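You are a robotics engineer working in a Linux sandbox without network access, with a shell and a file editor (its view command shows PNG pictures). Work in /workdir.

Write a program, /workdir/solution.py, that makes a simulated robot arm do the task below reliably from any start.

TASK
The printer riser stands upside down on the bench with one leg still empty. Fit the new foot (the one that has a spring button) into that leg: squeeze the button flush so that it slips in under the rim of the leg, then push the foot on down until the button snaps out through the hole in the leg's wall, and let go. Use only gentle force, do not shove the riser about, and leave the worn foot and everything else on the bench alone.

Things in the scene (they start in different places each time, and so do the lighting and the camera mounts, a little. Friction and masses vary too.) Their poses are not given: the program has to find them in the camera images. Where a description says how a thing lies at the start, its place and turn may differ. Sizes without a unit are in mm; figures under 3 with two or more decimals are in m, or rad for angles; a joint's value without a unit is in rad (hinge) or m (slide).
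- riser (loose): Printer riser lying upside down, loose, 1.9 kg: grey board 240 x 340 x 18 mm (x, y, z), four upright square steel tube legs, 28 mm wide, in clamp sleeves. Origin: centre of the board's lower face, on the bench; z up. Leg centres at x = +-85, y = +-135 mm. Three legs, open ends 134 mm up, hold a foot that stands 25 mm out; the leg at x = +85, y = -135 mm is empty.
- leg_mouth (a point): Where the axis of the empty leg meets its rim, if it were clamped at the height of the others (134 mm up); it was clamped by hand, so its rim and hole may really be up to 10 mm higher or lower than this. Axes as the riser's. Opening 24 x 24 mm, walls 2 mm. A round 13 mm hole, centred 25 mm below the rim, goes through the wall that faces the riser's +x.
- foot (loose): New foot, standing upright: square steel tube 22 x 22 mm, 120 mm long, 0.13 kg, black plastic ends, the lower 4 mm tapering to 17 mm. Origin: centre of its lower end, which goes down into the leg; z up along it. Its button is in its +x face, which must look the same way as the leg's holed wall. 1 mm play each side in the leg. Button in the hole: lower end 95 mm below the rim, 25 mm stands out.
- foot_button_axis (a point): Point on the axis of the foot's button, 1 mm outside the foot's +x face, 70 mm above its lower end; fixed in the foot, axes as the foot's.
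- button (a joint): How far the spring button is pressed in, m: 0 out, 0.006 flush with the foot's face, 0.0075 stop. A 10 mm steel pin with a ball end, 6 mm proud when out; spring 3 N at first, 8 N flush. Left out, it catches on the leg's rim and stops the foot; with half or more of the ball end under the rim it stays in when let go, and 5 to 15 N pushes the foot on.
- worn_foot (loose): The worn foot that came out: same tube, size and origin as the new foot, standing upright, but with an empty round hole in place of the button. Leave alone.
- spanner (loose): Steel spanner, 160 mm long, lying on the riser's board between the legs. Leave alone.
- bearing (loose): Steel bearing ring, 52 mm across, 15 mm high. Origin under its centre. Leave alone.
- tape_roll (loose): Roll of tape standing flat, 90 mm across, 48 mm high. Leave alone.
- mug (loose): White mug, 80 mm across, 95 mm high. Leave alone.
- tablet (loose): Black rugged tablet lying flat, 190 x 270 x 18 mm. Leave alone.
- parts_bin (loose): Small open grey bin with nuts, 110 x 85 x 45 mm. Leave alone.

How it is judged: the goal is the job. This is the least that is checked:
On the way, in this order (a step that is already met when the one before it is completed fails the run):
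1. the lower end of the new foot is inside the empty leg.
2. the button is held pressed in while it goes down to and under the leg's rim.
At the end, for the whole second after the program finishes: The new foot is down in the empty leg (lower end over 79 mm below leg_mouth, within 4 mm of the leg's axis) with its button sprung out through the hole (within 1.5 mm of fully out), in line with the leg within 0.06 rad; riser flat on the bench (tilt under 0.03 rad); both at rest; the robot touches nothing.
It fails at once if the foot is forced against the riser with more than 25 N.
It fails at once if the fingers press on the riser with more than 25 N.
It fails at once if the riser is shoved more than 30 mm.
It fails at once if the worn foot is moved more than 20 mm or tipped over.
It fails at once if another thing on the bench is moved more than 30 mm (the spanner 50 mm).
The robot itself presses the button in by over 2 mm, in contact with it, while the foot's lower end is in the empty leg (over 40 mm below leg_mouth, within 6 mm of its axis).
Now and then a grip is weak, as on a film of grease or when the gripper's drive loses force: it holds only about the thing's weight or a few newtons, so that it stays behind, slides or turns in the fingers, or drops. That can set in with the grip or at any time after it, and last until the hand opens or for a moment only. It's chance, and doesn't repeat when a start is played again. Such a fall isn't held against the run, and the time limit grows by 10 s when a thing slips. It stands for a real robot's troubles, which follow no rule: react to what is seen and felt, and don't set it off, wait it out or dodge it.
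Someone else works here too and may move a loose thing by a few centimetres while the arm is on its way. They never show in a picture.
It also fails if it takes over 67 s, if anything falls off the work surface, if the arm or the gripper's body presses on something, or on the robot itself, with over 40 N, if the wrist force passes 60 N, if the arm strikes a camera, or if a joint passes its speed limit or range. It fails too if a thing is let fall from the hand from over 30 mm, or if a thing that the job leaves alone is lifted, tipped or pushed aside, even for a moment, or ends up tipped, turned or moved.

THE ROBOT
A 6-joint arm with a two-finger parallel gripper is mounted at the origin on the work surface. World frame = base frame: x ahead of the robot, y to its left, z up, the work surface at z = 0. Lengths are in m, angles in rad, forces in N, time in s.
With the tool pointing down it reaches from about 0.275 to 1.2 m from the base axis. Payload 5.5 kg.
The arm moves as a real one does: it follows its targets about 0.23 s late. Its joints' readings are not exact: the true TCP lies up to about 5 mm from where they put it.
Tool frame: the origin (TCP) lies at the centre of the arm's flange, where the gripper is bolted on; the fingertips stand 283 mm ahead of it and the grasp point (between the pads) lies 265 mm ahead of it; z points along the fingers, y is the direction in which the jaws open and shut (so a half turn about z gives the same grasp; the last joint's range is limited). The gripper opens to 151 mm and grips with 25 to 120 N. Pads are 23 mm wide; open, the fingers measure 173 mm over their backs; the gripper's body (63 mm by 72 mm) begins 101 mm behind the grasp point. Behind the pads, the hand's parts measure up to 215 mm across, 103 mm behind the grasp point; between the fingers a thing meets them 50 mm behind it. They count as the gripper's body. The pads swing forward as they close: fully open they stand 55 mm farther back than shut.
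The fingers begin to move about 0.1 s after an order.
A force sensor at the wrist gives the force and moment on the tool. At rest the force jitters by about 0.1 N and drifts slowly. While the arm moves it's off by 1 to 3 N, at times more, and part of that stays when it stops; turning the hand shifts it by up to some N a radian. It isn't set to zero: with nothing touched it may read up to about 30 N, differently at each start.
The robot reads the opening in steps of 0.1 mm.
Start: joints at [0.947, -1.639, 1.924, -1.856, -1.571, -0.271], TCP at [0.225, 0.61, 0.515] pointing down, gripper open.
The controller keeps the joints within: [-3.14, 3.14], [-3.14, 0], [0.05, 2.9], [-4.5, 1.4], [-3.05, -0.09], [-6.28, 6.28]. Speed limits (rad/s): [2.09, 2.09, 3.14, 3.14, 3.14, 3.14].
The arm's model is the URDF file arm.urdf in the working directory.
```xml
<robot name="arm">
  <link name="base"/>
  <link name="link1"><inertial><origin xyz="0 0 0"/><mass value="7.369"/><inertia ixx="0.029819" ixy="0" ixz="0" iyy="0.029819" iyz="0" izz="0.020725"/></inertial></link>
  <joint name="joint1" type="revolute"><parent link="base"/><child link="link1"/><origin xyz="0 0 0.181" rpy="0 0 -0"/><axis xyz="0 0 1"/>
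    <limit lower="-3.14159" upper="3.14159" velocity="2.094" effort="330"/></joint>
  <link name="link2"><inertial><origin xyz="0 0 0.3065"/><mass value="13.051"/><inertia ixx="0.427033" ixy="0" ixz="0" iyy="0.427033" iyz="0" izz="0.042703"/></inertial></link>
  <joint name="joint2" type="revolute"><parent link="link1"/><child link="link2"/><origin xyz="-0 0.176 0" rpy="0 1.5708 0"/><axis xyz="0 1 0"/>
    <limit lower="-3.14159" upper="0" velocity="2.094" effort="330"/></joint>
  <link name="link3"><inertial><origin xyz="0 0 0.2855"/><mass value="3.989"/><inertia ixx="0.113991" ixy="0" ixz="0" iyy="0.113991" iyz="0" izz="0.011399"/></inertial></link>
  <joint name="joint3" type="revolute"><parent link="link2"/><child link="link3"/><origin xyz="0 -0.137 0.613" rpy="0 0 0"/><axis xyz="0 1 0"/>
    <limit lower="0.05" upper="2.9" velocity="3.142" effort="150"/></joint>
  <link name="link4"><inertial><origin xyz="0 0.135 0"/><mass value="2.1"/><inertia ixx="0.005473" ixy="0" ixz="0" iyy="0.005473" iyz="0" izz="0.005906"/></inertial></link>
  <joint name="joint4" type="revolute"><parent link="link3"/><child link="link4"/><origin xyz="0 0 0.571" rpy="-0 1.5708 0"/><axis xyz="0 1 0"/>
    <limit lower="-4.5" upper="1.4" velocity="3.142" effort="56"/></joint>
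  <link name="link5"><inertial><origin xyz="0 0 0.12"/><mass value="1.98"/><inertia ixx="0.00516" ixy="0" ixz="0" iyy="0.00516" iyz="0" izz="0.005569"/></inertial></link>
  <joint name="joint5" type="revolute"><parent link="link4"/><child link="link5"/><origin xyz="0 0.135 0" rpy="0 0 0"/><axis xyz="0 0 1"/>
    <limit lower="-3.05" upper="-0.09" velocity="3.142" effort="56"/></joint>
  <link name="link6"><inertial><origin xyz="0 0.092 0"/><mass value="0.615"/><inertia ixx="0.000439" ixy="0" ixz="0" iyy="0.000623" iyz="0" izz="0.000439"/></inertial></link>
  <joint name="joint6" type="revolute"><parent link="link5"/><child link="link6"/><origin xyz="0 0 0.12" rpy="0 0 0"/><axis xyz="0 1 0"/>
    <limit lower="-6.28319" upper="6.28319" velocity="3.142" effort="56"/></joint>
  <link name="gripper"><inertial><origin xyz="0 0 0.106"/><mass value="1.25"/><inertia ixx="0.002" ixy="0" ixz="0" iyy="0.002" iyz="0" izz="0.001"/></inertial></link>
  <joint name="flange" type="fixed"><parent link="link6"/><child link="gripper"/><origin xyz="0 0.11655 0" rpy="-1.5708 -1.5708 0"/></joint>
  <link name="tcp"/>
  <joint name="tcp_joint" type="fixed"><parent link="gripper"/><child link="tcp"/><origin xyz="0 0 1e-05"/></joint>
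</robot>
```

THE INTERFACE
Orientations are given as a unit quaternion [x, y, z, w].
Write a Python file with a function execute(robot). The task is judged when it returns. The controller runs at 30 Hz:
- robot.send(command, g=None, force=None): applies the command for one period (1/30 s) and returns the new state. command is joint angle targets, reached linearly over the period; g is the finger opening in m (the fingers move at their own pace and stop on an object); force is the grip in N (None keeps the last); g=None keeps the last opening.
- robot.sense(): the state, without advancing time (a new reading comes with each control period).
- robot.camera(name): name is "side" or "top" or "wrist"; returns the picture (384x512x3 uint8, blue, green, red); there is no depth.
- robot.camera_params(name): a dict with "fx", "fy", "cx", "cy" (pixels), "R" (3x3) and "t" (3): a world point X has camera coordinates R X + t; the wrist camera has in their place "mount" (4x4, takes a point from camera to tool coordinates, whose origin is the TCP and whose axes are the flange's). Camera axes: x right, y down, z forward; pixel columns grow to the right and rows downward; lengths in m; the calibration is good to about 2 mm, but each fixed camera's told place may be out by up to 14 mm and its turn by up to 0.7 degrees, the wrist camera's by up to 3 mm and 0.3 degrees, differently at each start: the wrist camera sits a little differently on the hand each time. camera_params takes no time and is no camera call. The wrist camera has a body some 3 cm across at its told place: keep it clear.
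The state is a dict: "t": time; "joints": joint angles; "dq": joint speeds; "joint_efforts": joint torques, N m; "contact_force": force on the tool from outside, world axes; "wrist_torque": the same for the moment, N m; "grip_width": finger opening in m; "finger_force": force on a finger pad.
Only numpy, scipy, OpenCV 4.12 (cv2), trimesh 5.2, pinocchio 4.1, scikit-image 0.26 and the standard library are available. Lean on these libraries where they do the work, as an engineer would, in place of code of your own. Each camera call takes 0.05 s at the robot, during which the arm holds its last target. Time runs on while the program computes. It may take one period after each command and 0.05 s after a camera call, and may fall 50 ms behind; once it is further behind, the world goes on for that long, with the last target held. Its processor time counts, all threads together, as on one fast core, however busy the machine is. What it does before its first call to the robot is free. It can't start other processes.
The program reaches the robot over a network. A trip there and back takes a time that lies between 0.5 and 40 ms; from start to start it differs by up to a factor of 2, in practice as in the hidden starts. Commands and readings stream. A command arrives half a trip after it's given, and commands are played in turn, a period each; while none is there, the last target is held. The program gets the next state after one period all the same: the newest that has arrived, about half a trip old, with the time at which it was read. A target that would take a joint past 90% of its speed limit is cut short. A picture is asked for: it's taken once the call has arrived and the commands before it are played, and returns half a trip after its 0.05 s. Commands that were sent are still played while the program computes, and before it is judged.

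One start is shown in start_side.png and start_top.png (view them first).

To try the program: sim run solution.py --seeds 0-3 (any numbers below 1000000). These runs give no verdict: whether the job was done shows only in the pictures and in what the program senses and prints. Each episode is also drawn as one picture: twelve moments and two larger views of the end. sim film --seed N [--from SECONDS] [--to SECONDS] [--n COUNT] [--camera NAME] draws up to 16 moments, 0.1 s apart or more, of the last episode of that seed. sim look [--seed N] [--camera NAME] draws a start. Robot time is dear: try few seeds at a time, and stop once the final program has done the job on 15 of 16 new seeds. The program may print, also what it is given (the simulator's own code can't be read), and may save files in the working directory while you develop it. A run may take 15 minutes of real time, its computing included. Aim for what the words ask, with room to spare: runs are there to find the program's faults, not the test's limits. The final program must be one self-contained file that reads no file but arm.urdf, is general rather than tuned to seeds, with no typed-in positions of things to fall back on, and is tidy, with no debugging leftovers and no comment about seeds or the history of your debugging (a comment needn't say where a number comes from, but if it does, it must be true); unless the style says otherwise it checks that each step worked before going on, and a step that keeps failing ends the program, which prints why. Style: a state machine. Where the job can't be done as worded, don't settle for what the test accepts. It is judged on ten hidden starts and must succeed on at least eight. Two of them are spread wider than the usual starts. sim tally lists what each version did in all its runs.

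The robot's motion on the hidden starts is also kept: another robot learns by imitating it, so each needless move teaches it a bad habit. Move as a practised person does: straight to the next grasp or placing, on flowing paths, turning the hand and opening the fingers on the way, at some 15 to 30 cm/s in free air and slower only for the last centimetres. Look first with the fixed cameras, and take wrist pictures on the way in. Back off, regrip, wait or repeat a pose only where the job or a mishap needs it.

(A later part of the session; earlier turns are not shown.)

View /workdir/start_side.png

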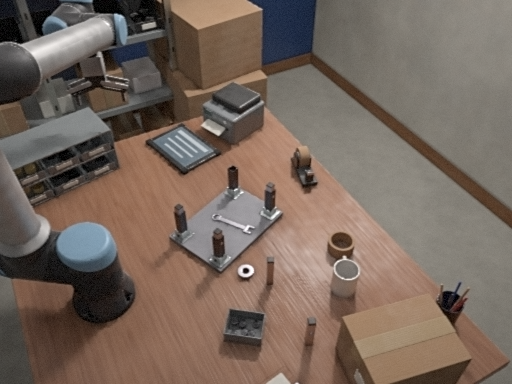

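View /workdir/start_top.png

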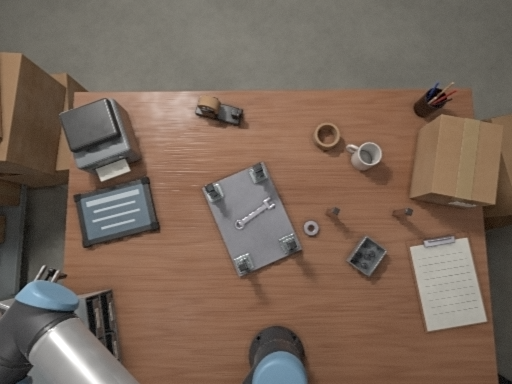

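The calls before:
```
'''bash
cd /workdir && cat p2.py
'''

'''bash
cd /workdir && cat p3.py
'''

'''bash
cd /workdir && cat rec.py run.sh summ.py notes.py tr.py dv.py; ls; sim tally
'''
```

```text


def mouth_fill(view):
    """Near 1 where the picture is dark, as the inside of an open leg is."""
    return 1 / (1 + (view.grey / (0.8 * np.median(view.grey[:190:4, ::4]))) ** 4)


def fit_rim(view, centre, yaw):
    """Centre the leg's rim, an evenly lit band, near centre: (goodness of the fit, centre).

    Across each stretch of wall the picture is modelled as three flat shades: inside, rim, outside.
    """
    step, reach, half = 0.00025, 16, 14
    offset = step * np.arange(-half, half + 1)
    across = (LEG_SIDE - LEG_WALL) / 2 + step * np.arange(-half - reach, half + reach + 1)
    along = np.linspace(-0.009, 0.009, 12)
    sides = np.array([rot_z(yaw + k * QUARTER) for k in range(4)])
    points = (centre + across[:, None] * sides[:, None, None, :, 0]
              + along[:, None, None] * sides[:, None, None, :, 1])
    shades = view.sample(view.grey, view.project(points)).reshape(4, 3, 4, -1).mean(2)
    windows = sliding_window_view(shades, len(offset), axis=-1)
    usable = sliding_window_view(view.sees(points).reshape(4, 3, 4, -1).all(2), len(offset), axis=-1)
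    blur = 0.55 * np.linalg.norm(view.eye - centre) / view.lens[0, 0]
    flanks = np.c_[ndtr((-offset - LEG_WALL / 2) / blur), ndtr((offset - LEG_WALL / 2) / blur)]
    leftover = np.eye(len(offset)) - flanks @ np.linalg.pinv(flanks)
    bands = np.arange(30, 240, 8)[:, None, None, None, None] * ((1 - flanks.sum(1)) @ leftover)
    misfit = np.mean((windows @ leftover - bands) ** 2, -1)
    gain = (np.maximum(np.log((windows.var(-1) + 20) / (misfit + 20)), -0.3) * usable.all(-1)).sum(2)
    shifts, growths = np.arange(-reach + 3, reach - 2), np.arange(-3, 2)[:, None]
    pairs = np.stack([gain[:, k, reach + growths + shifts] + gain[:, k + 2, reach + growths - shifts]
                      for k in (0, 1)])
    total = pairs.max(-1).sum(0) - 0.5 * (growths.T + 1) ** 2
    weights = softmax(2 * total)
    shift = np.sum(shifts[pairs.argmax(-1)] * weights, (1, 2)) * step
    return total.max() / 12, centre + sides[0][:, :2] @ shift


def behind_foot(view, points, centre, axes, depth):
    """Which points lie behind the uppermost stretch, of this depth, of an upright foot."""
    start = (points - centre) @ axes
    ray = (view.eye - centre) @ axes - start
    low = (np.array([-FOOT_SIDE / 2, -FOOT_SIDE / 2, -depth]) - start) / ray
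    high = (np.array([FOOT_SIDE / 2, FOOT_SIDE / 2, 0]) - start) / ray
    return np.maximum(np.minimum(low, high).max(-1), 0) < np.maximum(low, high).min(-1)


def read_face(view, centre, yaw):
    """Log odds that the face looking along yaw has the button, and whether it shows a hole.

    The tube mirrors the wooden bench, whereas the ball mirrors the grey ceiling and its lamps.
    """
    axes = rot_z(yaw)
    ball = centre - BUTTON_DROP * UP + (FOOT_SIDE / 2 + 0.001) * axes[:, 0]
    sight = unit(view.eye - ball)
    across = unit(np.cross(sight, axes[:, 1]))
    grid = np.mgrid[-14:15, -14:15].T * 0.001
    radius = np.linalg.norm(grid, axis=-1)
    points = ball + grid @ [across, np.cross(sight, across)]
    surface = points + np.sqrt(np.maximum(0.005 ** 2 - radius ** 2, 0))[..., None] * sight
    free = view.sees(points) & ~behind_foot(view, points - 0.03 * sight, centre, axes, 0.009)
    disc, ring = radius < 0.0042, free & (radius > 0.008) & (radius < 0.012)
    shown = (disc & free & ((surface - ball) @ axes[:, 0] > -0.001)
             & ~behind_foot(view, surface, centre, axes, FOOT_LENGTH))
    share = shown.sum() / disc.sum()
    if share < 0.2 or ring.sum() < 70:
        return 0.0, False
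    patch = view.sample(view.colour, view.project(points))
    tint = warmth(cv2.GaussianBlur(patch, (0, 0), 1))
    backdrop = np.percentile(tint[ring], 25)
    greyer = (backdrop - np.percentile(tint[shown], 20)) / max(np.median(tint[ring]), 0.25)
    shade = cv2.GaussianBlur(np.log(np.maximum(patch.mean(-1), 0) + 10), (0, 0), 1.5)
    xx, yy, xy = (cv2.Sobel(shade, -1, *order, scale=0.56) for order in ((2, 0), (0, 2), (1, 1)))
    mean, spread = (xx + yy) / 2, np.hypot((xx - yy) / 2, xy)
    near = cv2.dilate(shown.astype(np.uint8), np.ones((3, 3))) > 0
    glint, pit = (-mean - spread)[near].max(), (mean - spread)[near].max()
    by_colour = np.clip(14 * (greyer - 0.27), -2.5 * np.clip(backdrop / 0.3, 0.2, 1), 3)
    odds = np.clip(by_colour + 60 * max(glint - 0.05, 0), -2.5, 3.5) * min(1, share / 0.5)
    return odds, bool(sight @ axes[:, 0] > 0.12 and pit > 0.025 and odds < -0.5)


class Landmark:
    """A level square seen with the wrist camera: a foot's cap or the leg's rim."""

    def __init__(self, xy, height, leeway):
        self.centre = np.r_[xy, height]
        self.height, self.leeway = height, leeway
        self.doubt = leeway     # standard error of the centre's height
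        self.yaw = None
        self.sightings = []     # since it last moved: (tool frame, pixel, pixel error, yaw)
        self.missed = 0         # pictures in a row that should have shown it and did not

    def forget(self):
        """Drop the sightings of a thing that has moved, keeping what they told of its height."""
        if self.sightings:
            self.height, self.leeway = self.centre[2], min(self.leeway, 1.3 * self.doubt)
        self.sightings = []


class Foot(Landmark):
    """A standing foot, with the evidence on which face, if any, has the button."""

    def __init__(self, xy, odds):
        super().__init__(xy, FOOT_LENGTH, 0.0002)
        self.odds = odds                # log odds that it is the new foot, faces apart
        self.faces = np.zeros(4)        # log odds for the face at yaw + k quarter turns


class WristCamera:
    """Takes pictures and fits the mount, the bench's height and the landmarks to all of them."""

    def __init__(self, robot, arm):
        self.robot, self.arm = robot, arm
        self.params = robot.camera_params("wrist")
        self.told = np.array(self.params["mount"])
        self.correction = np.zeros(6)
        self.bench = 0.0
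        self.pad_edges = []     # (point in the tool frame, pixel, image normal)
        self.pad_widths = []    # the openings at which they were measured
        self.landmarks = []
        self.taken = -np.inf

    def mount(self, correction=None):
        correction = self.correction if correction is None else correction
        mount = self.told.copy()
        mount[:3, 3] += correction[:3]
        mount[:3, :3] = mount[:3, :3] @ pin.exp3(correction[3:])
        return mount

    def faces(self, point):
        """Whether a point is about to be in the part of the picture that the hand leaves free."""
        x, y, z = transform(np.linalg.inv(self.arm.tool @ self.mount()), point)
        return abs(x) < 0.6 * z and -0.5 * z < y < 0.25 * z

    def shoot(self):
        """A picture, placed in the world, with the hand's parts masked."""
        earlier, before = self.robot.sense(), self.arm.width
        view = View(self.robot.camera("wrist"), self.params, self.mount())
        later = self.arm.state = self.robot.sense()
        self.taken = later["t"]
        path = CubicHermiteSpline(*([earlier[key], later[key]] for key in ("t", "joints", "dq")))
        view.tool = self.arm.forward(path(later["t"] - EXPOSURE))
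        view.drift = self.arm.tool @ np.linalg.inv(view.tool)
        view.width = later["grip_width"]
        repeats = sum(abs(view.width - width) < 0.005 for width in self.pad_widths)
        if abs(view.width - before) < 2e-4 and view.width > 0.033 and repeats < 5:
            self.pad_widths.append(view.width)
            self.measure_pads(view)
        for width in (before, view.width):
            half, tip = width / 2, TIP - swing(width)
            for sign in (-1, 1):
                view.hide(box((-0.012, 0.012), (half - 0.001, half + 0.012), (tip - 0.06, tip + 0.001))
                          * [1, sign, 1])
                view.hide(np.vstack([box((-0.018, 0.018), (half + 0.003, half + 0.038), [tip - 0.052]),
                                     box((-0.018, 0.018), (0.006, 0.04), [0.16])]) * [1, sign, 1])
        view.hidden[340:] = 1
        view.place(view.tool @ self.mount())
        return view

    def measure_pads(self, view):
        """Note where the fingertips' outlines lie; view is placed in the tool frame."""
        half, tip = view.width / 2 + PAD_GAP, TIP - swing(view.width)
        for sign in (-1, 1):
            inner = box(np.linspace(-0.007, 0.007, 9), [sign * half], [tip])
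            end = box([PAD_HALF], sign * (half + np.linspace(0.0035, 0.0065, 5)), [tip])
            for points, outward, tangent in ((inner, [0, -sign, 0], [1, 0, 0]), (end, [1, 0, 0], [0, 1, 0])):
                reach = 9 if len(self.pad_edges) < 8 else 4
                pixels, normal, contrast = view.edges(points, np.array(outward), np.array(tangent), reach)
                shift = np.sum((pixels - view.project(points)) * normal, 1)
                if contrast.min() > 5 and np.ptp(shift) < 1.0:
                    self.pad_edges.append((points.mean(0), pixels.mean(0), normal.mean(0)))

    def note(self, landmark, view, centre, yaw):
        """Record a sighting; one far off the line of sight means that the thing was moved."""
        if landmark.sightings and np.linalg.norm(centre - landmark.centre) > 0.006 + landmark.leeway:
            landmark.forget()
        if landmark.yaw is not None:
            yaw = landmark.yaw + wrap(yaw - landmark.yaw, QUARTER)
        pixel = view.project(centre)
        smear = np.linalg.norm(view.project(transform(view.drift, centre)) - pixel)
        landmark.sightings.append((view.tool, pixel, np.hypot(0.6, 0.06 * smear), yaw))
        landmark.centre, landmark.yaw, landmark.missed = centre, yaw, 0

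    def adjust(self, view):
        """Bundle adjustment. Each landmark ends up on its latest line of sight."""
        seen = [mark for mark in self.landmarks if mark.sightings]
        sightings = [(i, *s[:3]) for i, mark in enumerate(seen) for s in mark.sightings]
        owner = np.array([s[0] for s in sightings], int)
        to_tool = np.linalg.inv(np.reshape([s[1] for s in sightings], (-1, 4, 4)))
        pixels = np.reshape([s[2] for s in sightings], (-1, 2))
        errors = np.reshape([s[3] for s in sightings], (-1, 1))
        pads, pad_pixels, pad_normals = (np.reshape([edge[i] for edge in self.pad_edges], (-1, n))
                                         for i, n in enumerate((3, 2, 2)))
        heights = np.array([mark.height for mark in seen])
        leeways = np.array([mark.leeway for mark in seen])
        spread = np.r_[[1.7] * 3, [4.0] * 3, 0.3]      # mount in mm and mrad, bench in mm

        def residuals(x):
            view.place(self.mount(x[:6] / 1000))
            centres = x[7:].reshape(-1, 3) / 1000
            in_tool = np.einsum("nij,nj->ni", to_tool[:, :3, :3], centres[owner]) + to_tool[:, :3, 3]
            misses = np.r_[((view.project(in_tool) - pixels) / errors).ravel(),
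                           np.sum((view.project(pads) - pad_pixels) * pad_normals, 1) / 0.5]
            return np.r_[misses / (1 + (misses / 2) ** 2) ** 0.25, x[:7] / spread,
                         (centres[:, 2] - heights - x[6] / 1000) / leeways]

        start = np.r_[self.correction, self.bench, np.ravel([mark.centre for mark in seen])]
        fit = least_squares(residuals, 1000 * start, method="lm", xtol=1e-5, ftol=1e-3)
        x, doubts = fit.x / 1000, np.sqrt(np.diag(np.linalg.pinv(fit.jac.T @ fit.jac))) / 1000
        self.correction, self.bench = x[:6], x[6]
        for mark, centre, mark.doubt in zip(seen, x[7:].reshape(-1, 3), doubts[9::3]):
            places, weights = [], 0.6 ** np.arange(len(mark.sightings))[::-1]
            for tool, pixel, _, _ in mark.sightings:
                view.place(tool @ self.mount())
                places.append(view.at_height(pixel, centre[2]))
            weights = weights / np.array([s[2] for s in mark.sightings]) ** 2
            mark.centre = np.average(places, 0, weights)
            mark.yaw += np.average([wrap(s[3] - mark.yaw, QUARTER) for s in mark.sightings], 0, weights)
        view.place(view.tool @ self.mount())


class Hold:
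    """How the foot sits in the fingers: shifted along the pads, slid down and swung.

    All three are read from the picture rows of the foot's crosswise edges.
    """

    # [x, depth below the top] of the cap's far edge, its near edge, its skirt and the tube's end
    EDGES = np.array([[-0.0099, 0], [0.0099, 0], [0.0108, 0.0065], [0.011, FOOT_LENGTH - 0.003]])
    PIVOT = 0.015           # the pads' middle, above the fingertips

    def __init__(self, camera):
        self.camera = camera
        self.shift = self.slide = self.tilt = 0.0

    def in_tool(self, points, slide, tilt, shift):
        """Tool coordinates of the foot's points [x, depth]; the other arguments may be arrays."""
        slide, tilt, shift = (np.asarray(a, float)[..., None] for a in (slide, tilt, shift))
        x, down = points[:, 0], points[:, 1] - TOP_IN_HAND + slide + self.PIVOT
        along = TIP - self.PIVOT + down * np.cos(tilt) - x * np.sin(tilt)
        return np.stack(np.broadcast_arrays(shift + x * np.cos(tilt) + down * np.sin(tilt), 0.0, along), -1)

    def point(self, depth, x=0.0):
        return self.in_tool(np.array([[x, depth]]), self.slide, self.tilt, self.shift)[0]

    def matcher(self, view):
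        """A function that tells how well a (slide, tilt, shift) fits the cap and the tube's end."""
        view.place(self.camera.mount())
        ends = view.project(np.array([[0, 0, TIP + 0.07], [0, 0, TIP - TOP_IN_HAND]]))
        rows = np.arange(0, view.grey.shape[0], 0.25)
        columns = np.interp(rows, ends[:, 1], ends[:, 0])[:, None] + np.arange(-8, 9, 2)
        strip = view.sample(view.grey, np.stack(np.broadcast_arrays(columns, rows[:, None]), -1))
        slope = np.median(np.roll(strip, -3, 0) - np.roll(strip, 3, 0), 1)
        edge, darkening = np.abs(slope) / (np.abs(slope) + 10), -slope / (np.abs(slope) + 10)
        clutter = np.cumsum(edge ** 2)

        def match(slide, tilt, shift):
            found = view.project(self.in_tool(self.EDGES, slide, tilt, shift))[..., 1]
            far, near, skirt, end = np.clip(np.round(4 * found).astype(int), 60, len(rows) - 1).T
            plain = (clutter[far - 10] - clutter[near + 10] + clutter[skirt - 10] - clutter[skirt - 60])
            return (edge[far] + 0.5 * edge[near] + darkening[skirt] - plain / 40).T, edge[end].T

        return match

    def settle(self, view):
        """Take the picture of a fresh grip as the reference."""
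        shifts = np.arange(-0.005, 0.005, 0.0001)
        cap, _ = self.matcher(view)(0, 0, shifts)
        self.shift = shifts[np.argmax(cap - 60 * np.abs(shifts))]

    def update(self, view, end_in_view=True):
        """Follow the foot, and mask it in the view. Any slip shows as a move of the cap."""
        match = self.matcher(view)
        slides = np.arange(self.slide - 0.002, TOP_IN_HAND, 0.00025)
        cap, _ = match(slides, self.tilt, self.shift)
        tl=np.arange(-.04,.04,.002);self.gap = cap.max() - cap[np.abs(slides - self.slide) < 0.0009].max(),tl[match(self.slide,tl,self.shift)[1].argmax()]
        if cap.max() > cap[np.abs(slides - self.slide) < 0.0009].max() + 0.5:
            turns = np.arange(-0.25, 0.2501, 0.005) if end_in_view else np.zeros(1)
            slides, turns = np.meshgrid(slides, turns)
            cap, end = match(slides, self.tilt + turns, self.shift)
            total = cap + end_in_view * end - 0.35 * (np.abs(turns) > 0.001) - 1.5 * np.abs(turns)
            best = np.unravel_index(total.argmax(), total.shape)
            self.slide, self.tilt = slides[best], self.tilt + turns[best]
        view.hide(np.array([self.point(depth, x) + [0, y, 0] for x, y, depth
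                            in box((-0.012, 0.012), (-0.012, 0.012), (0, FOOT_LENGTH + 0.002))]))
        view.place(view.tool @ self.camera.mount())
```

```text


# --------------------------------------------------------------------------------------- the job

OPENING = 0.040             # clears the foot and its button
GRIP_FORCE = 60.0
HOVER = 0.190               # fingertips clear the riser's feet
TOUCH_SPEED = 0.006         # a hard contact at this speed stays well under the force limits
PUSH_LIMIT = 16.0


class Job:
    """The state machine. Each state is a method that returns the next state, or None when done."""

    def __init__(self, robot, model):
        self.robot = robot
        self.arm = Arm(robot, model)
        self.camera = WristCamera(robot, self.arm)
        self.visits = {}
        self.heights = []       # the hand's last few heights, to tell when it is stopped

    def run(self):
        state = self.look
        while state:
            name = state.__name__
            self.visits[name] = self.visits.get(name, 0) + 1
            if self.visits[name] > 4:
                raise Failure("the step '%s' keeps failing" % name)
            print("%5.1f s  %s" % (self.arm.time, name))
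            self.since = self.arm.time
            state = state()

    def within(self, seconds, what):
        """True while the present state may go on."""
        if self.arm.time - self.since > seconds:
            raise Failure("could not " + what)
        return True

    def picture_due(self, interval):
        return self.arm.time - self.camera.taken >= interval

    # Perception while moving.

    def track_feet(self, view, feet):
        fill, found = None, []
        near = (-0.02, 0, 0.02)
        for foot in feet:
            if not view.sees(foot.centre + box(near, near, [0])).any():
                continue
            fill = cap_fill(view) if fill is None else fill
            avoid = [other.centre for other in self.feet if other is not foot and other.sightings]
            avoid += [view.at_height(view.project(top), FOOT_LENGTH) for top in self.leg_tops()]
            searches = [(0.055, np.arange(12) * QUARTER / 12)]
            if foot.sightings:
                searches.insert(0, (0.005, [foot.yaw]))
            for radius, yaws in searches:
                score, centre, yaw = search_square(view, fill, foot.centre, 0.021, radius, yaws, 0.6, avoid)
                if score < 0.3:
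                    continue
                share, centre, yaw = fit_square(view, centre, yaw, CAP_PROFILE, 0.8)
                if share > 0.4 and score + share > (0.85 if radius < 0.01 else 1.05):
                    self.camera.note(foot, view, centre, yaw)
                    found.append(foot)
                    break
            else:
                foot.missed += view.sees(foot.centre + box(near, near, [0])).mean() > 0.7
        for foot in found:
            for k in range(4):
                odds, hole = read_face(view, foot.centre, foot.yaw + k * QUARTER)
                foot.faces[k] = np.clip(foot.faces[k] + odds, -9, 9)
                foot.odds -= 1.0 * hole
        return found

    def leg_tops(self):
        corners = box((-1, 1), (-1, 1), [1]) * (MOUTH + STAND_OUT * UP)
        return np.r_[self.riser[:2], 0] + corners @ rot_z(self.riser[2]).T

    def track_leg(self, view):
        """Follow the riser by its board, then sight the rim where the board puts it."""
        self.riser = fit_board(view, self.riser, (0.05, 0.02, 0.008))
        expected = np.r_[mouth_of(self.riser)[:2], self.leg.centre[2]]
        if not self.leg.sightings or np.linalg.norm(expected - self.leg.centre) > 0.012:
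            self.leg.forget()
            self.leg.centre = expected
        corners = box((-0.013, 0.013), (-0.013, 0.013), [0]) @ rot_z(self.riser[2]).T
        if not view.sees(self.leg.centre + corners).all():
            return False
        radius = 0.005 if self.leg.sightings else 0.012
        _, centre, yaw = search_square(view, mouth_fill(view), self.leg.centre, LEG_SIDE - LEG_WALL,
                                       radius, [self.riser[2]], 0.5)
        goodness, centre = fit_rim(view, centre, yaw)
        self.robot.note('rim',goodness,centre,self.leg.centre.copy(),self.riser.copy())
        if goodness < self.rim_bar:
            self.leg.missed += 1
            return False
        self.camera.note(self.leg, view, centre, yaw)
        return True

    def chances(self):
        """For each foot and face, the probability that the button is there."""
        odds = np.array([foot.odds + foot.faces - 1.5 * foot.missed for foot in self.feet])
        return np.exp(odds) / np.exp(odds).sum()

    def best_grasp(self, present):
        """The (foot, quarter turns) most worth heading for. The camera sees three faces from there."""
        options = []
        travels = [np.linalg.norm(foot.centre[:2] - self.arm.pose[:2]) / 0.25 for foot in self.feet]
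        for foot, chance, travel in zip(self.feet, self.chances(), travels):
            for k in range(4):
                turn = 0 if foot.yaw is None else wrap(foot.yaw + k * QUARTER - self.arm.pose[3])
                worth = chance[k - 1] + chance[k - 3] + 0.2 * chance[k]
                seconds = 0.8 + 3 * (travel - min(travels)) + abs(turn) / 1.8
                options.append((worth / seconds * (1.3 if (foot, k) == present else 1), (foot, k)))
        return max(options, key=lambda option: option[0])[1]

    # Moves by touch.

    def creep(self, slow_from, fast, most, give=True):
        """One period downward, at touch speed below slow_from. True once the hand is stopped.

        In contact the target leads the hand only by as much as makes the force most.
        """
        arm = self.arm
        force, z = arm.force, arm.tip[2]
        if give:
            arm.pose[:2] += limited(0.0005 * (force[:2] - limited(force[:2], 1.2)), 0.004) * DT
        speed = np.sqrt(TOUCH_SPEED ** 2 + 2 * 0.2 * max(arm.pose[2] - slow_from, 0))
        speed = min(speed, fast, max(-arm.velocity[2], 0) + 0.3 * DT)
        if force[2] > 3:
            speed = TOUCH_SPEED
            arm.pose[2] = max(arm.pose[2], z - most / STIFFNESS + speed * DT)
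        else:
            arm.force_zero[2] += 0.03 * force[2]
        arm.velocity[:] = 0, 0, -speed, 0, 0
        arm.pose[2] -= speed * DT
        arm.send()
        self.heights = self.heights[-2:] + [arm.tip[2]]
        return arm.force[2] > 0.65 * most and abs(self.heights[0] - self.heights[-1]) < 0.00012

    def tare(self):
        self.arm.force_zero = self.arm.force_zero + 0.3 * self.arm.force

    def rise(self, z):
        goal = np.r_[self.arm.pose[:2], z, self.arm.pose[3:]]
        while self.arm.tip[2] < z - 0.015:
            self.arm.steer(goal)

    def open_fingers(self, opening):
        """Take the load off the hand and let go."""
        arm = self.arm
        arm.pose[2], arm.opening = max(arm.pose[2], arm.tip[2]) + 0.0003, opening
        for _ in range(30):
            arm.hold()
            if arm.width > opening - 0.006:
                return
        raise Failure("the fingers do not open")

    def close_fingers(self):
        """Close the fingers; True if they come to rest on the tube with the button flush."""
        arm = self.arm
        arm.opening, steady = 0.0, 0
        for _ in range(45):
            before = arm.width
            arm.hold()
            steady = steady + 1 if abs(arm.width - before) < 2e-4 and arm.width < 0.03 else 0
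            if steady >= 2 or self.empty_handed():
                break
        return not self.empty_handed() and arm.width < FOOT_SIDE + 0.001

    def empty_handed(self):
        return self.arm.width < FOOT_SIDE - 0.005

    # States.

    def look(self):
        """Find the riser, its empty leg and the standing feet with the fixed cameras."""
        top, side = View.fixed(self.robot, "top"), View.fixed(self.robot, "side")
        riser = find_board(top)
        if riser is None:
            return self.look
        from_side = fit_board(side, riser, (0.04, 0.02, 0.01, 0.005))
        shift = (from_side - riser)[:2]
        feet = find_feet(top, side, riser, shift)[:3]
        if not feet:
            return self.look
        darker = mouth_shade(side, from_side) - mouth_shade(side, turned_round(from_side))
        if darker > 0:
            riser = turned_round(riser)
        self.rim_bar = 1.6 if abs(darker) > 0.3 else 2.2     # a doubtful leg must show a clear rim
        self.riser = riser + [*(0.4 * shift), 0]
        self.leg = Landmark(mouth_of(self.riser)[:2], MOUTH[2], 0.006)
        self.feet = [Foot(xy + 0.4 * shift, 3 * np.log(min(1, score / 0.2)))
                     for rank, (score, xy) in enumerate(feet) if rank < 2 or score > 0.6 * feet[1][0]]
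        self.camera.landmarks = self.feet + [self.leg]
        return self.seek

    def seek(self):
        """Head for the likeliest grasp, watching on the way, until the button has been seen."""
        arm, choice = self.arm, None
        arm.grip = GRIP_FORCE
        while self.within(20, "find the foot with the button"):
            choice = foot, k = self.best_grasp(choice)
            chance = self.chances()[self.feet.index(foot)]
            face = max((k + 1) % 4, (k + 3) % 4, key=lambda side: chance[side])
            seen = foot.faces[face] > 3.5 and chance[face] > 0.95 and not foot.missed
            distance = np.linalg.norm(foot.centre[:2] - arm.pose[:2])
            if seen and distance < 0.05:
                self.foot, self.face, self.grasp_turn = foot, face, k * QUARTER
                return self.reach
            yaw = arm.pose[3] if foot.yaw is None else arm.nearest_yaw(foot.yaw + k * QUARTER)
            # The camera sits off the hand's middle and must look past the cap at the far side face.
            peek = 0 if seen else 0.025 * chance[k - 1] / (chance[k - 1] + chance[k - 3])
            place = foot.centre - peek * rot_z(yaw)[:, 1]
            arm.steer(np.r_[place[:2], HOVER + min(0.045, 0.15 * distance), yaw, 0])
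            if distance < 0.10:
                arm.opening = OPENING if seen else 0.07
            closest = min(np.linalg.norm(other.centre[:2] - arm.tip[:2]) for other in self.feet)
            watching = closest < 0.22 or self.camera.faces(self.leg.centre)
            if self.picture_due(0.25 if watching else 1.0):
                view = self.camera.shoot()
                if view.sees(self.leg.centre).all():
                    self.track_leg(view)
                self.track_feet(view, self.feet)
                self.camera.adjust(view)

    def reach(self):
        """Lower the open fingers round the foot, to just above the button's axis."""
        arm, foot = self.arm, self.foot
        arm.opening = OPENING
        while self.within(8, "reach the foot"):
            button = rot_z(foot.yaw + self.face * QUARTER)[:, 0]
            goal = np.r_[(foot.centre + 0.002 * button)[:2], foot.centre[2] - TOP_IN_HAND,
                         arm.nearest_yaw(foot.yaw + self.grasp_turn), 0]
            distance, angle = arm.off(goal)
            around = arm.tip[2] < foot.centre[2] + 0.004
            if not around:
                gate = 4 * max(distance - 0.003, 0) + 0.25 * max(angle - 0.06, 0)
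                if gate > 0 or foot.missed or arm.width > OPENING + 0.02:
                    goal[2] = min(HOVER, foot.centre[2] + 0.012 + gate)
                self.tare()
            arm.steer(goal, climb=0.07 if arm.pose[2] < foot.centre[2] + 0.02 else 0.2)
            if around and arm.force[2] > 6:
                return self.back_off
            if not around and self.picture_due(0.25):
                view = self.camera.shoot()
                self.track_feet(view, [foot])
                self.camera.adjust(view)
                if foot.missed > 3 or foot.faces[self.face] < 2:
                    return self.seek
            if around and abs(arm.tip[2] - goal[2]) < 0.0012:
                return self.grip

    def back_off(self):
        """Open, rise clear of the feet and look at them afresh."""
        self.open_fingers(OPENING)
        self.rise(HOVER)
        self.foot.forget()
        return self.seek

    def grip(self):
        """Close on the foot, which squeezes its button."""
        if not self.close_fingers():
            return self.back_off
        self.hole_turn = self.grasp_turn - self.face * QUARTER
        self.hold = Hold(self.camera)
        self.hold.settle(self.camera.shoot())
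        self.robot.note('grip',self.hold.shift,0)
        return self.carry

    def carry(self):
        """Take the foot over the leg and bring its end down to the mouth, sighting the rim."""
        arm, leg, hold = self.arm, self.leg, self.hold
        sighted = leg.missed = 0
        while self.within(12, "line the foot up with the leg"):
            goal = np.r_[0, 0, 0, arm.nearest_yaw(self.riser[2] + self.hole_turn), -hold.tilt]
            end = arm.rotation(goal) @ (hold.point(FOOT_LENGTH) - TIP * UP)
            height = arm.pose[2] + end[2] - self.highest_rim()
            # The foot hides the rim from straight above, so it comes in at a slant.
            aside = 0.45 * np.clip(height - 0.008, 0, 0.05) + 0.012 * (sighted == 0)
            goal[:2] = (leg.centre - end - aside * rot_z(goal[3])[:, 0])[:2]
            distance, angle = arm.off(goal)
            ready = sighted >= 2 and distance < 0.02 and angle < 0.15
            goal[2] = (self.highest_rim() + 0.002 if ready else HOVER) - end[2]
            if arm.pose[2] + end[2] < 0.09:
                goal[[0, 1, 3]] = arm.pose[[0, 1, 3]]
            arm.steer(goal, climb=0.08 if ready else 0.25)
            self.tare()
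            if self.empty_handed():
                return self.search
            if self.picture_due(0.2 if self.camera.faces(leg.centre) and height > 0.02 else 0.35):
                view = self.camera.shoot()
                hold.update(view)
                self.robot.note('hold',hold.slide,hold.tilt,*hold.gap)
                if distance < 0.25:
                    sighted += self.track_leg(view)
                    self.camera.adjust(view)
            if leg.missed > 6:
                self.riser, sighted, leg.missed = turned_round(self.riser), 0, 0
                leg.centre, leg.sightings = mouth_of(self.riser), []
            if ready and arm.tip[2] - goal[2] < 0.004 and distance < 0.0012 and angle < 0.012:
                return self.enter

    def highest_rim(self):
        return min(self.leg.centre[2] + 0.001 + 2.5 * self.leg.doubt, MOUTH[2] + 0.011)

    def depth(self, along):
        """Height in the world of the point this far below the held foot's top."""
        return transform(self.arm.tool, self.hold.point(along))[2]

    def enter(self):
        """Feel the tapered end into the mouth, giving way sideways."""
        stopped = 0
        while self.depth(FOOT_LENGTH) > self.leg.centre[2] - 0.003 - self.leg.doubt:
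            stopped = stopped + 1 if self.creep(-np.inf, 0.009, 8) else 0
            if self.empty_handed():
                return self.search
            if stopped > 25 or self.arm.time > self.since + 6:
                self.rise(self.arm.tip[2] + 0.04)
                self.leg.sightings = self.leg.sightings[-1:]
                return self.carry
        return self.slide_in

    def slide_in(self):
        """Slide the foot down the leg until the fingertips, or a loose button, meet the rim."""
        arm, hold = self.arm, self.hold
        while self.within(12, "slide the foot into the leg"):
            self.squeezed = hold.slide < 0.0025
            early = hold.slide + 0.005 if hold.slide > 0.001 else 0
            slow_from = self.highest_rim() + early + 0.001
            stopped = self.creep(slow_from, 0.045, 7)
            if self.empty_handed():
                raise Failure('slid out in leg')
            if stopped and arm.tip[2] < slow_from + 0.012:
                self.rim = arm.tip[2] + swing(FOOT_SIDE)
                self.top = self.depth(0)
                print('rim vis %.1f +- %.1f touch %.1f'%(self.leg.centre[2]*1e3,self.leg.doubt*1e3,self.rim*1e3),arm.force.round(1),round(hold.slide*1e3,1))
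                return self.let_go
            if arm.pose[2] > slow_from + 0.002 and arm.force[2] < 3 and self.picture_due(0.3):
                hold.update(self.camera.shoot(), end_in_view=False)
                self.robot.note('hold',hold.slide,hold.tilt,*hold.gap)

    def let_go(self):
        """Open, rise past the foot's top and shut the fingers over it."""
        arm = self.arm
        self.open_fingers(0.030)
        goal = np.r_[arm.pose[:2], self.top + 0.008, arm.pose[3], 0]
        while arm.width > 0.015 and self.within(4, "shut the fingers over the foot"):
            arm.steer(goal)
            self.tare()
            if arm.tip[2] > self.top + 0.001:
                arm.opening = 0.0
        return self.push

    def push(self):
        """Push on the foot's top until the button has snapped into the hole and stops it."""
        arm, stopped = self.arm, 0
        home = self.rim + STAND_OUT
        while self.within(12, "push the foot home"):
            z = arm.tip[2]
            passed = z < self.top - 0.002
            most = PUSH_LIMIT if z > home + 0.002 and self.squeezed else 6
            stopped = stopped + 1 if self.creep(home + 0.002 if passed else np.inf, 0.03, most, False) else 0
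            if stopped and z < home + 0.002:
                print('end %.1f'%((z-self.rim)*1e3))
                return self.withdraw
            if stopped > 10:
                self.top = z
                return self.squeeze_again
            if z < home - 0.007:
                raise Failure("the button did not snap into the hole")

    def squeeze_again(self):
        """The button has caught on the rim: grip the foot at the button where it stands."""
        arm = self.arm
        goal = np.r_[arm.pose[:2], self.top + 0.003, arm.pose[3:]]
        while arm.width < OPENING - 0.004 and self.within(3, "open the fingers"):
            arm.steer(goal)
            if arm.tip[2] > self.top + 0.0005:
                arm.opening = OPENING + 0.002
        goal[2] = self.top - TOP_IN_HAND
        while arm.tip[2] > goal[2] + 0.0008 and self.within(6, "reach the button"):
            arm.steer(goal, climb=0.06)
        if not self.close_fingers():
            raise Failure("the foot in the leg could not be gripped")
        self.hold = Hold(self.camera)
        self.leg.centre[2] = self.top - BUTTON_DROP - 0.004
        return self.slide_in

    def search(self):
        for i in range(3):
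            self.arm.hold(.2);self.camera.shoot()
        self.robot.camera('top');self.robot.camera('side')
        raise Failure("dropped")

    def withdraw(self):
        """Take the hand away."""
        goal = np.r_[self.arm.pose[:2], self.arm.tip[2] + 0.06, self.arm.pose[3:]]
        while self.arm.tip[2] < goal[2] - 0.003:
            self.arm.steer(goal)
        print("The foot is fitted: the button stopped it in the hole.")


def execute(robot):
    try:
        Job(robot, MODEL).run()
    except Failure as failure:
        print("Stopped:", failure)


MODEL = pin.buildModelFromUrdf("arm.urdf")
```

```text

# ---- development recorder
import pickle as _pk, time as _tm, traceback as _tb
class _Rec:
    def __init__(s,r): s.r=r; s.o={'log':[],'pics':[],'params':{},'notes':[]}
    def sense(s): return s.r.sense()
    def send(s,q,g=None,force=None):
        st=s.r.send(q,g,force); s.o['log'].append((np.array(q),g,force,st)); return st
    def camera_params(s,n):
        p=s.r.camera_params(n); s.o['params'][n]=p; return p
    def camera(s,n):
        im=s.r.camera(n); s.o['pics'].append(dict(cam=n,im=im,b=s.r.sense(),n=len(s.o['log']))); return im
    def note(s,*a): s.o['notes'].append((len(s.o['log']),len(s.o['pics']),a))
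_execute=execute
def execute(robot):
    r=_Rec(robot)
    try: _execute(r)
    except Exception: print(_tb.format_exc())
    finally:
        fn='/workdir/d/run_%d.pkl'%(_tm.time()*1e4); _pk.dump(r.o,open(fn,'wb')); print('REC',fn)
#!/bin/bash
# run.sh program seeds tag
cat $1 rec.py > dev.py
sim run dev.py --seeds $2 > out.txt
python3 - $3 <<'P'
import re,os,sys
t=open('out.txt').read()
for m in re.finditer(r'seed (\d+): .*?REC (\S+)',t,re.S): os.rename(m[2],'d/%s_%s.pkl'%(sys.argv[1],m[1]))
print(re.sub(r' *REC \S+\n','',t).replace('(forces smoothed over 0.04 s; joint_speed as a share of its limit)',''))
P
import re,sys
t=open('o.txt').read()
for b in re.split(r'\n(?=seed )',t):
    b=b.replace('peaks :','').replace('printed:','').replace(' s of it while the program computed','c').replace('The foot is fitted: the button stopped it in the hole.','OK')
    print(re.sub(r'(\d) s  ',r'\1:',b).replace('\n',' ').replace('     ',' ').replace('  ',' '))
import sys
from tr import *
im=np.full((1100,1500,3),255,np.uint8)
for j,s in enumerate(sys.argv[2:]):
    o=load(sys.argv[1],int(s));H=[n[2] for n in o['notes'] if n[2][0]=='hold']
    P=np.array([ttip(l[3]['joints']) for l in o['log']])
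    org=np.array([j%4*375+230,j//4*275+290])
    cv2.polylines(im,[(org+np.c_[-P[:,1],-P[:,0]]*350).astype(np.int32)],False,(0,0,0));cv2.putText(im,s,tuple(org-[200,250]),0,.5,(0,0,255))
    if not H: continue
    a=[n[0] for n in o['notes'] if n[2][0]=='grip'][0];b=[i for i,l in enumerate(o['log']) if i>a and l[1]>0][0]
    L=o['log'][a:b];zs=np.array([ttip(l[0])[2] for l in L]);zr=zs[-1]
    k=[i for i in range(len(L)) if zs[i]>zr+.072][-1];T=fk(L[k][0]);F=np.array([l[3]['contact_force'] for l in L[k:-12]]);F=(F-F[0])@T[:3,:3]
    L2=o['log'][b+35:];F2=np.array([l[3]['contact_force'][2] for l in L2]);z2=np.array([ttip(l[3]['joints'])[2] for l in L2]);m=(z2>z2.min()+.012)&(z2<z2.min()+.02)&(np.arange(len(z2))<z2.argmin())
    print(s,'shift',[round(float(n[2][1])*1e3,1) for n in o['notes'] if n[2][0]=='grip'],'slide',round(max(h[1] for h in H)*1e3,1),'gap',round(max(h[3] for h in H),2),'endtilt',np.median([h[4] for h in H[2:8]]).round(3),'give',((ttip(L[-12][0])-ttip(L[k][0]))@T[:3,:3])[:2]*1e3,'F',F[np.abs(F).argmax(0),[0,1,2]].round(1),'push',(F2[m].max()-F2[:8].mean()).round(1),'rim',[round(float(n[2][1]),1) for n in o['notes'] if n[2][0]=='rim'])
cv2.imwrite('m.png',im)
import sys
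from dv import *
import cv2
exec(open('p1.py').read())
MODEL=pin.buildModelFromUrdf('arm.urdf')
def ttip(q): return tip(q+JOINT_ERROR)
def trace(t,s,t0,t1,step=1):
  o=load(t,s);L=[l for l in o['log'] if t0<=l[3]['t']<=t1];z0=L[0][3]['contact_force']
  for q,g,f,st in L[::step]: print(round(st['t'],2),g,ttip(q)*1e3,ttip(st['joints'])*1e3,st['contact_force']-z0,round(st['grip_width']*1e3,1),round(st['finger_force'],1))
if __name__=='__main__': trace(sys.argv[1],int(sys.argv[2]),*map(float,sys.argv[3:5]),int(sys.argv[5]))
import pickle,numpy as np,pinocchio as pin
from ex1 import fk
from show import mont
np.set_printoptions(suppress=True,precision=2,linewidth=220)
def load(t,s): return pickle.load(open('/workdir/d/%s_%d.pkl'%(t,s),'rb'))
def tip(q): T=fk(q); return T[:3,3]+.283*T[:3,2]
arm.urdf
cap.py
d
data.py
dev.py
dv.py
ex1.py
ex2.py
ex2b.py
fixed.py
m.png
m0.png
m1.png
m2.png
notes.py
o.txt
out.txt
p1.py
p2.py
p3.py
pics
rec.py
rp.py
run.sh
show.py
start_side.png
start_top.png
summ.py
t1.py
t10.py
t11.py
t12.py
t13.py
t14.py
t15.py
t16.py
t17.py
t18.py
t19.py
t2.py
t20.py
t21.py
t3.py
t4.py
t5.py
t6.py
t7.py
t8.py
t9.py
tr.py
v.py
vis.py
version 1, cap.py: 2 runs, on seeds 0-1; peak wrist force 0 N, highest fall 0 mm, largest shift of a thing to be left alone 0 mm
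version 2, cap.py: 14 runs, on seeds 2-15; peak wrist force 0 N, highest fall 0 mm, largest shift of a thing to be left alone 0 mm
version 3, ex1.py: 2 runs, on seeds 0,3; peak wrist force 1 N, highest fall 0 mm, largest shift of a thing to be left alone 0 mm
version 4, dev.py: 10 runs, on seeds 20-29; peak wrist force 15 N, highest fall 0 mm, largest shift of a thing to be left alone 0 mm
version 5, dev.py: 4 runs, on seeds 20-23; peak wrist force 13 N, highest fall 0 mm, largest shift of a thing to be left alone 0 mm
version 6, dev.py: 3 runs, on seeds 21-23; peak wrist force 29 N, highest fall 4 mm, largest shift of a thing to be left alone 1 mm
version 7, dev.py: 8 runs, on seeds 20,24-30; peak wrist force 17 N, highest fall 4 mm, largest shift of a thing to be left alone 2 mm
version 8, dev.py: 12 runs, on seeds 31-42; peak wrist force 19 N, highest fall 3 mm, largest shift of a thing to be left alone 1 mm
The program as it stands hasn't run.
```

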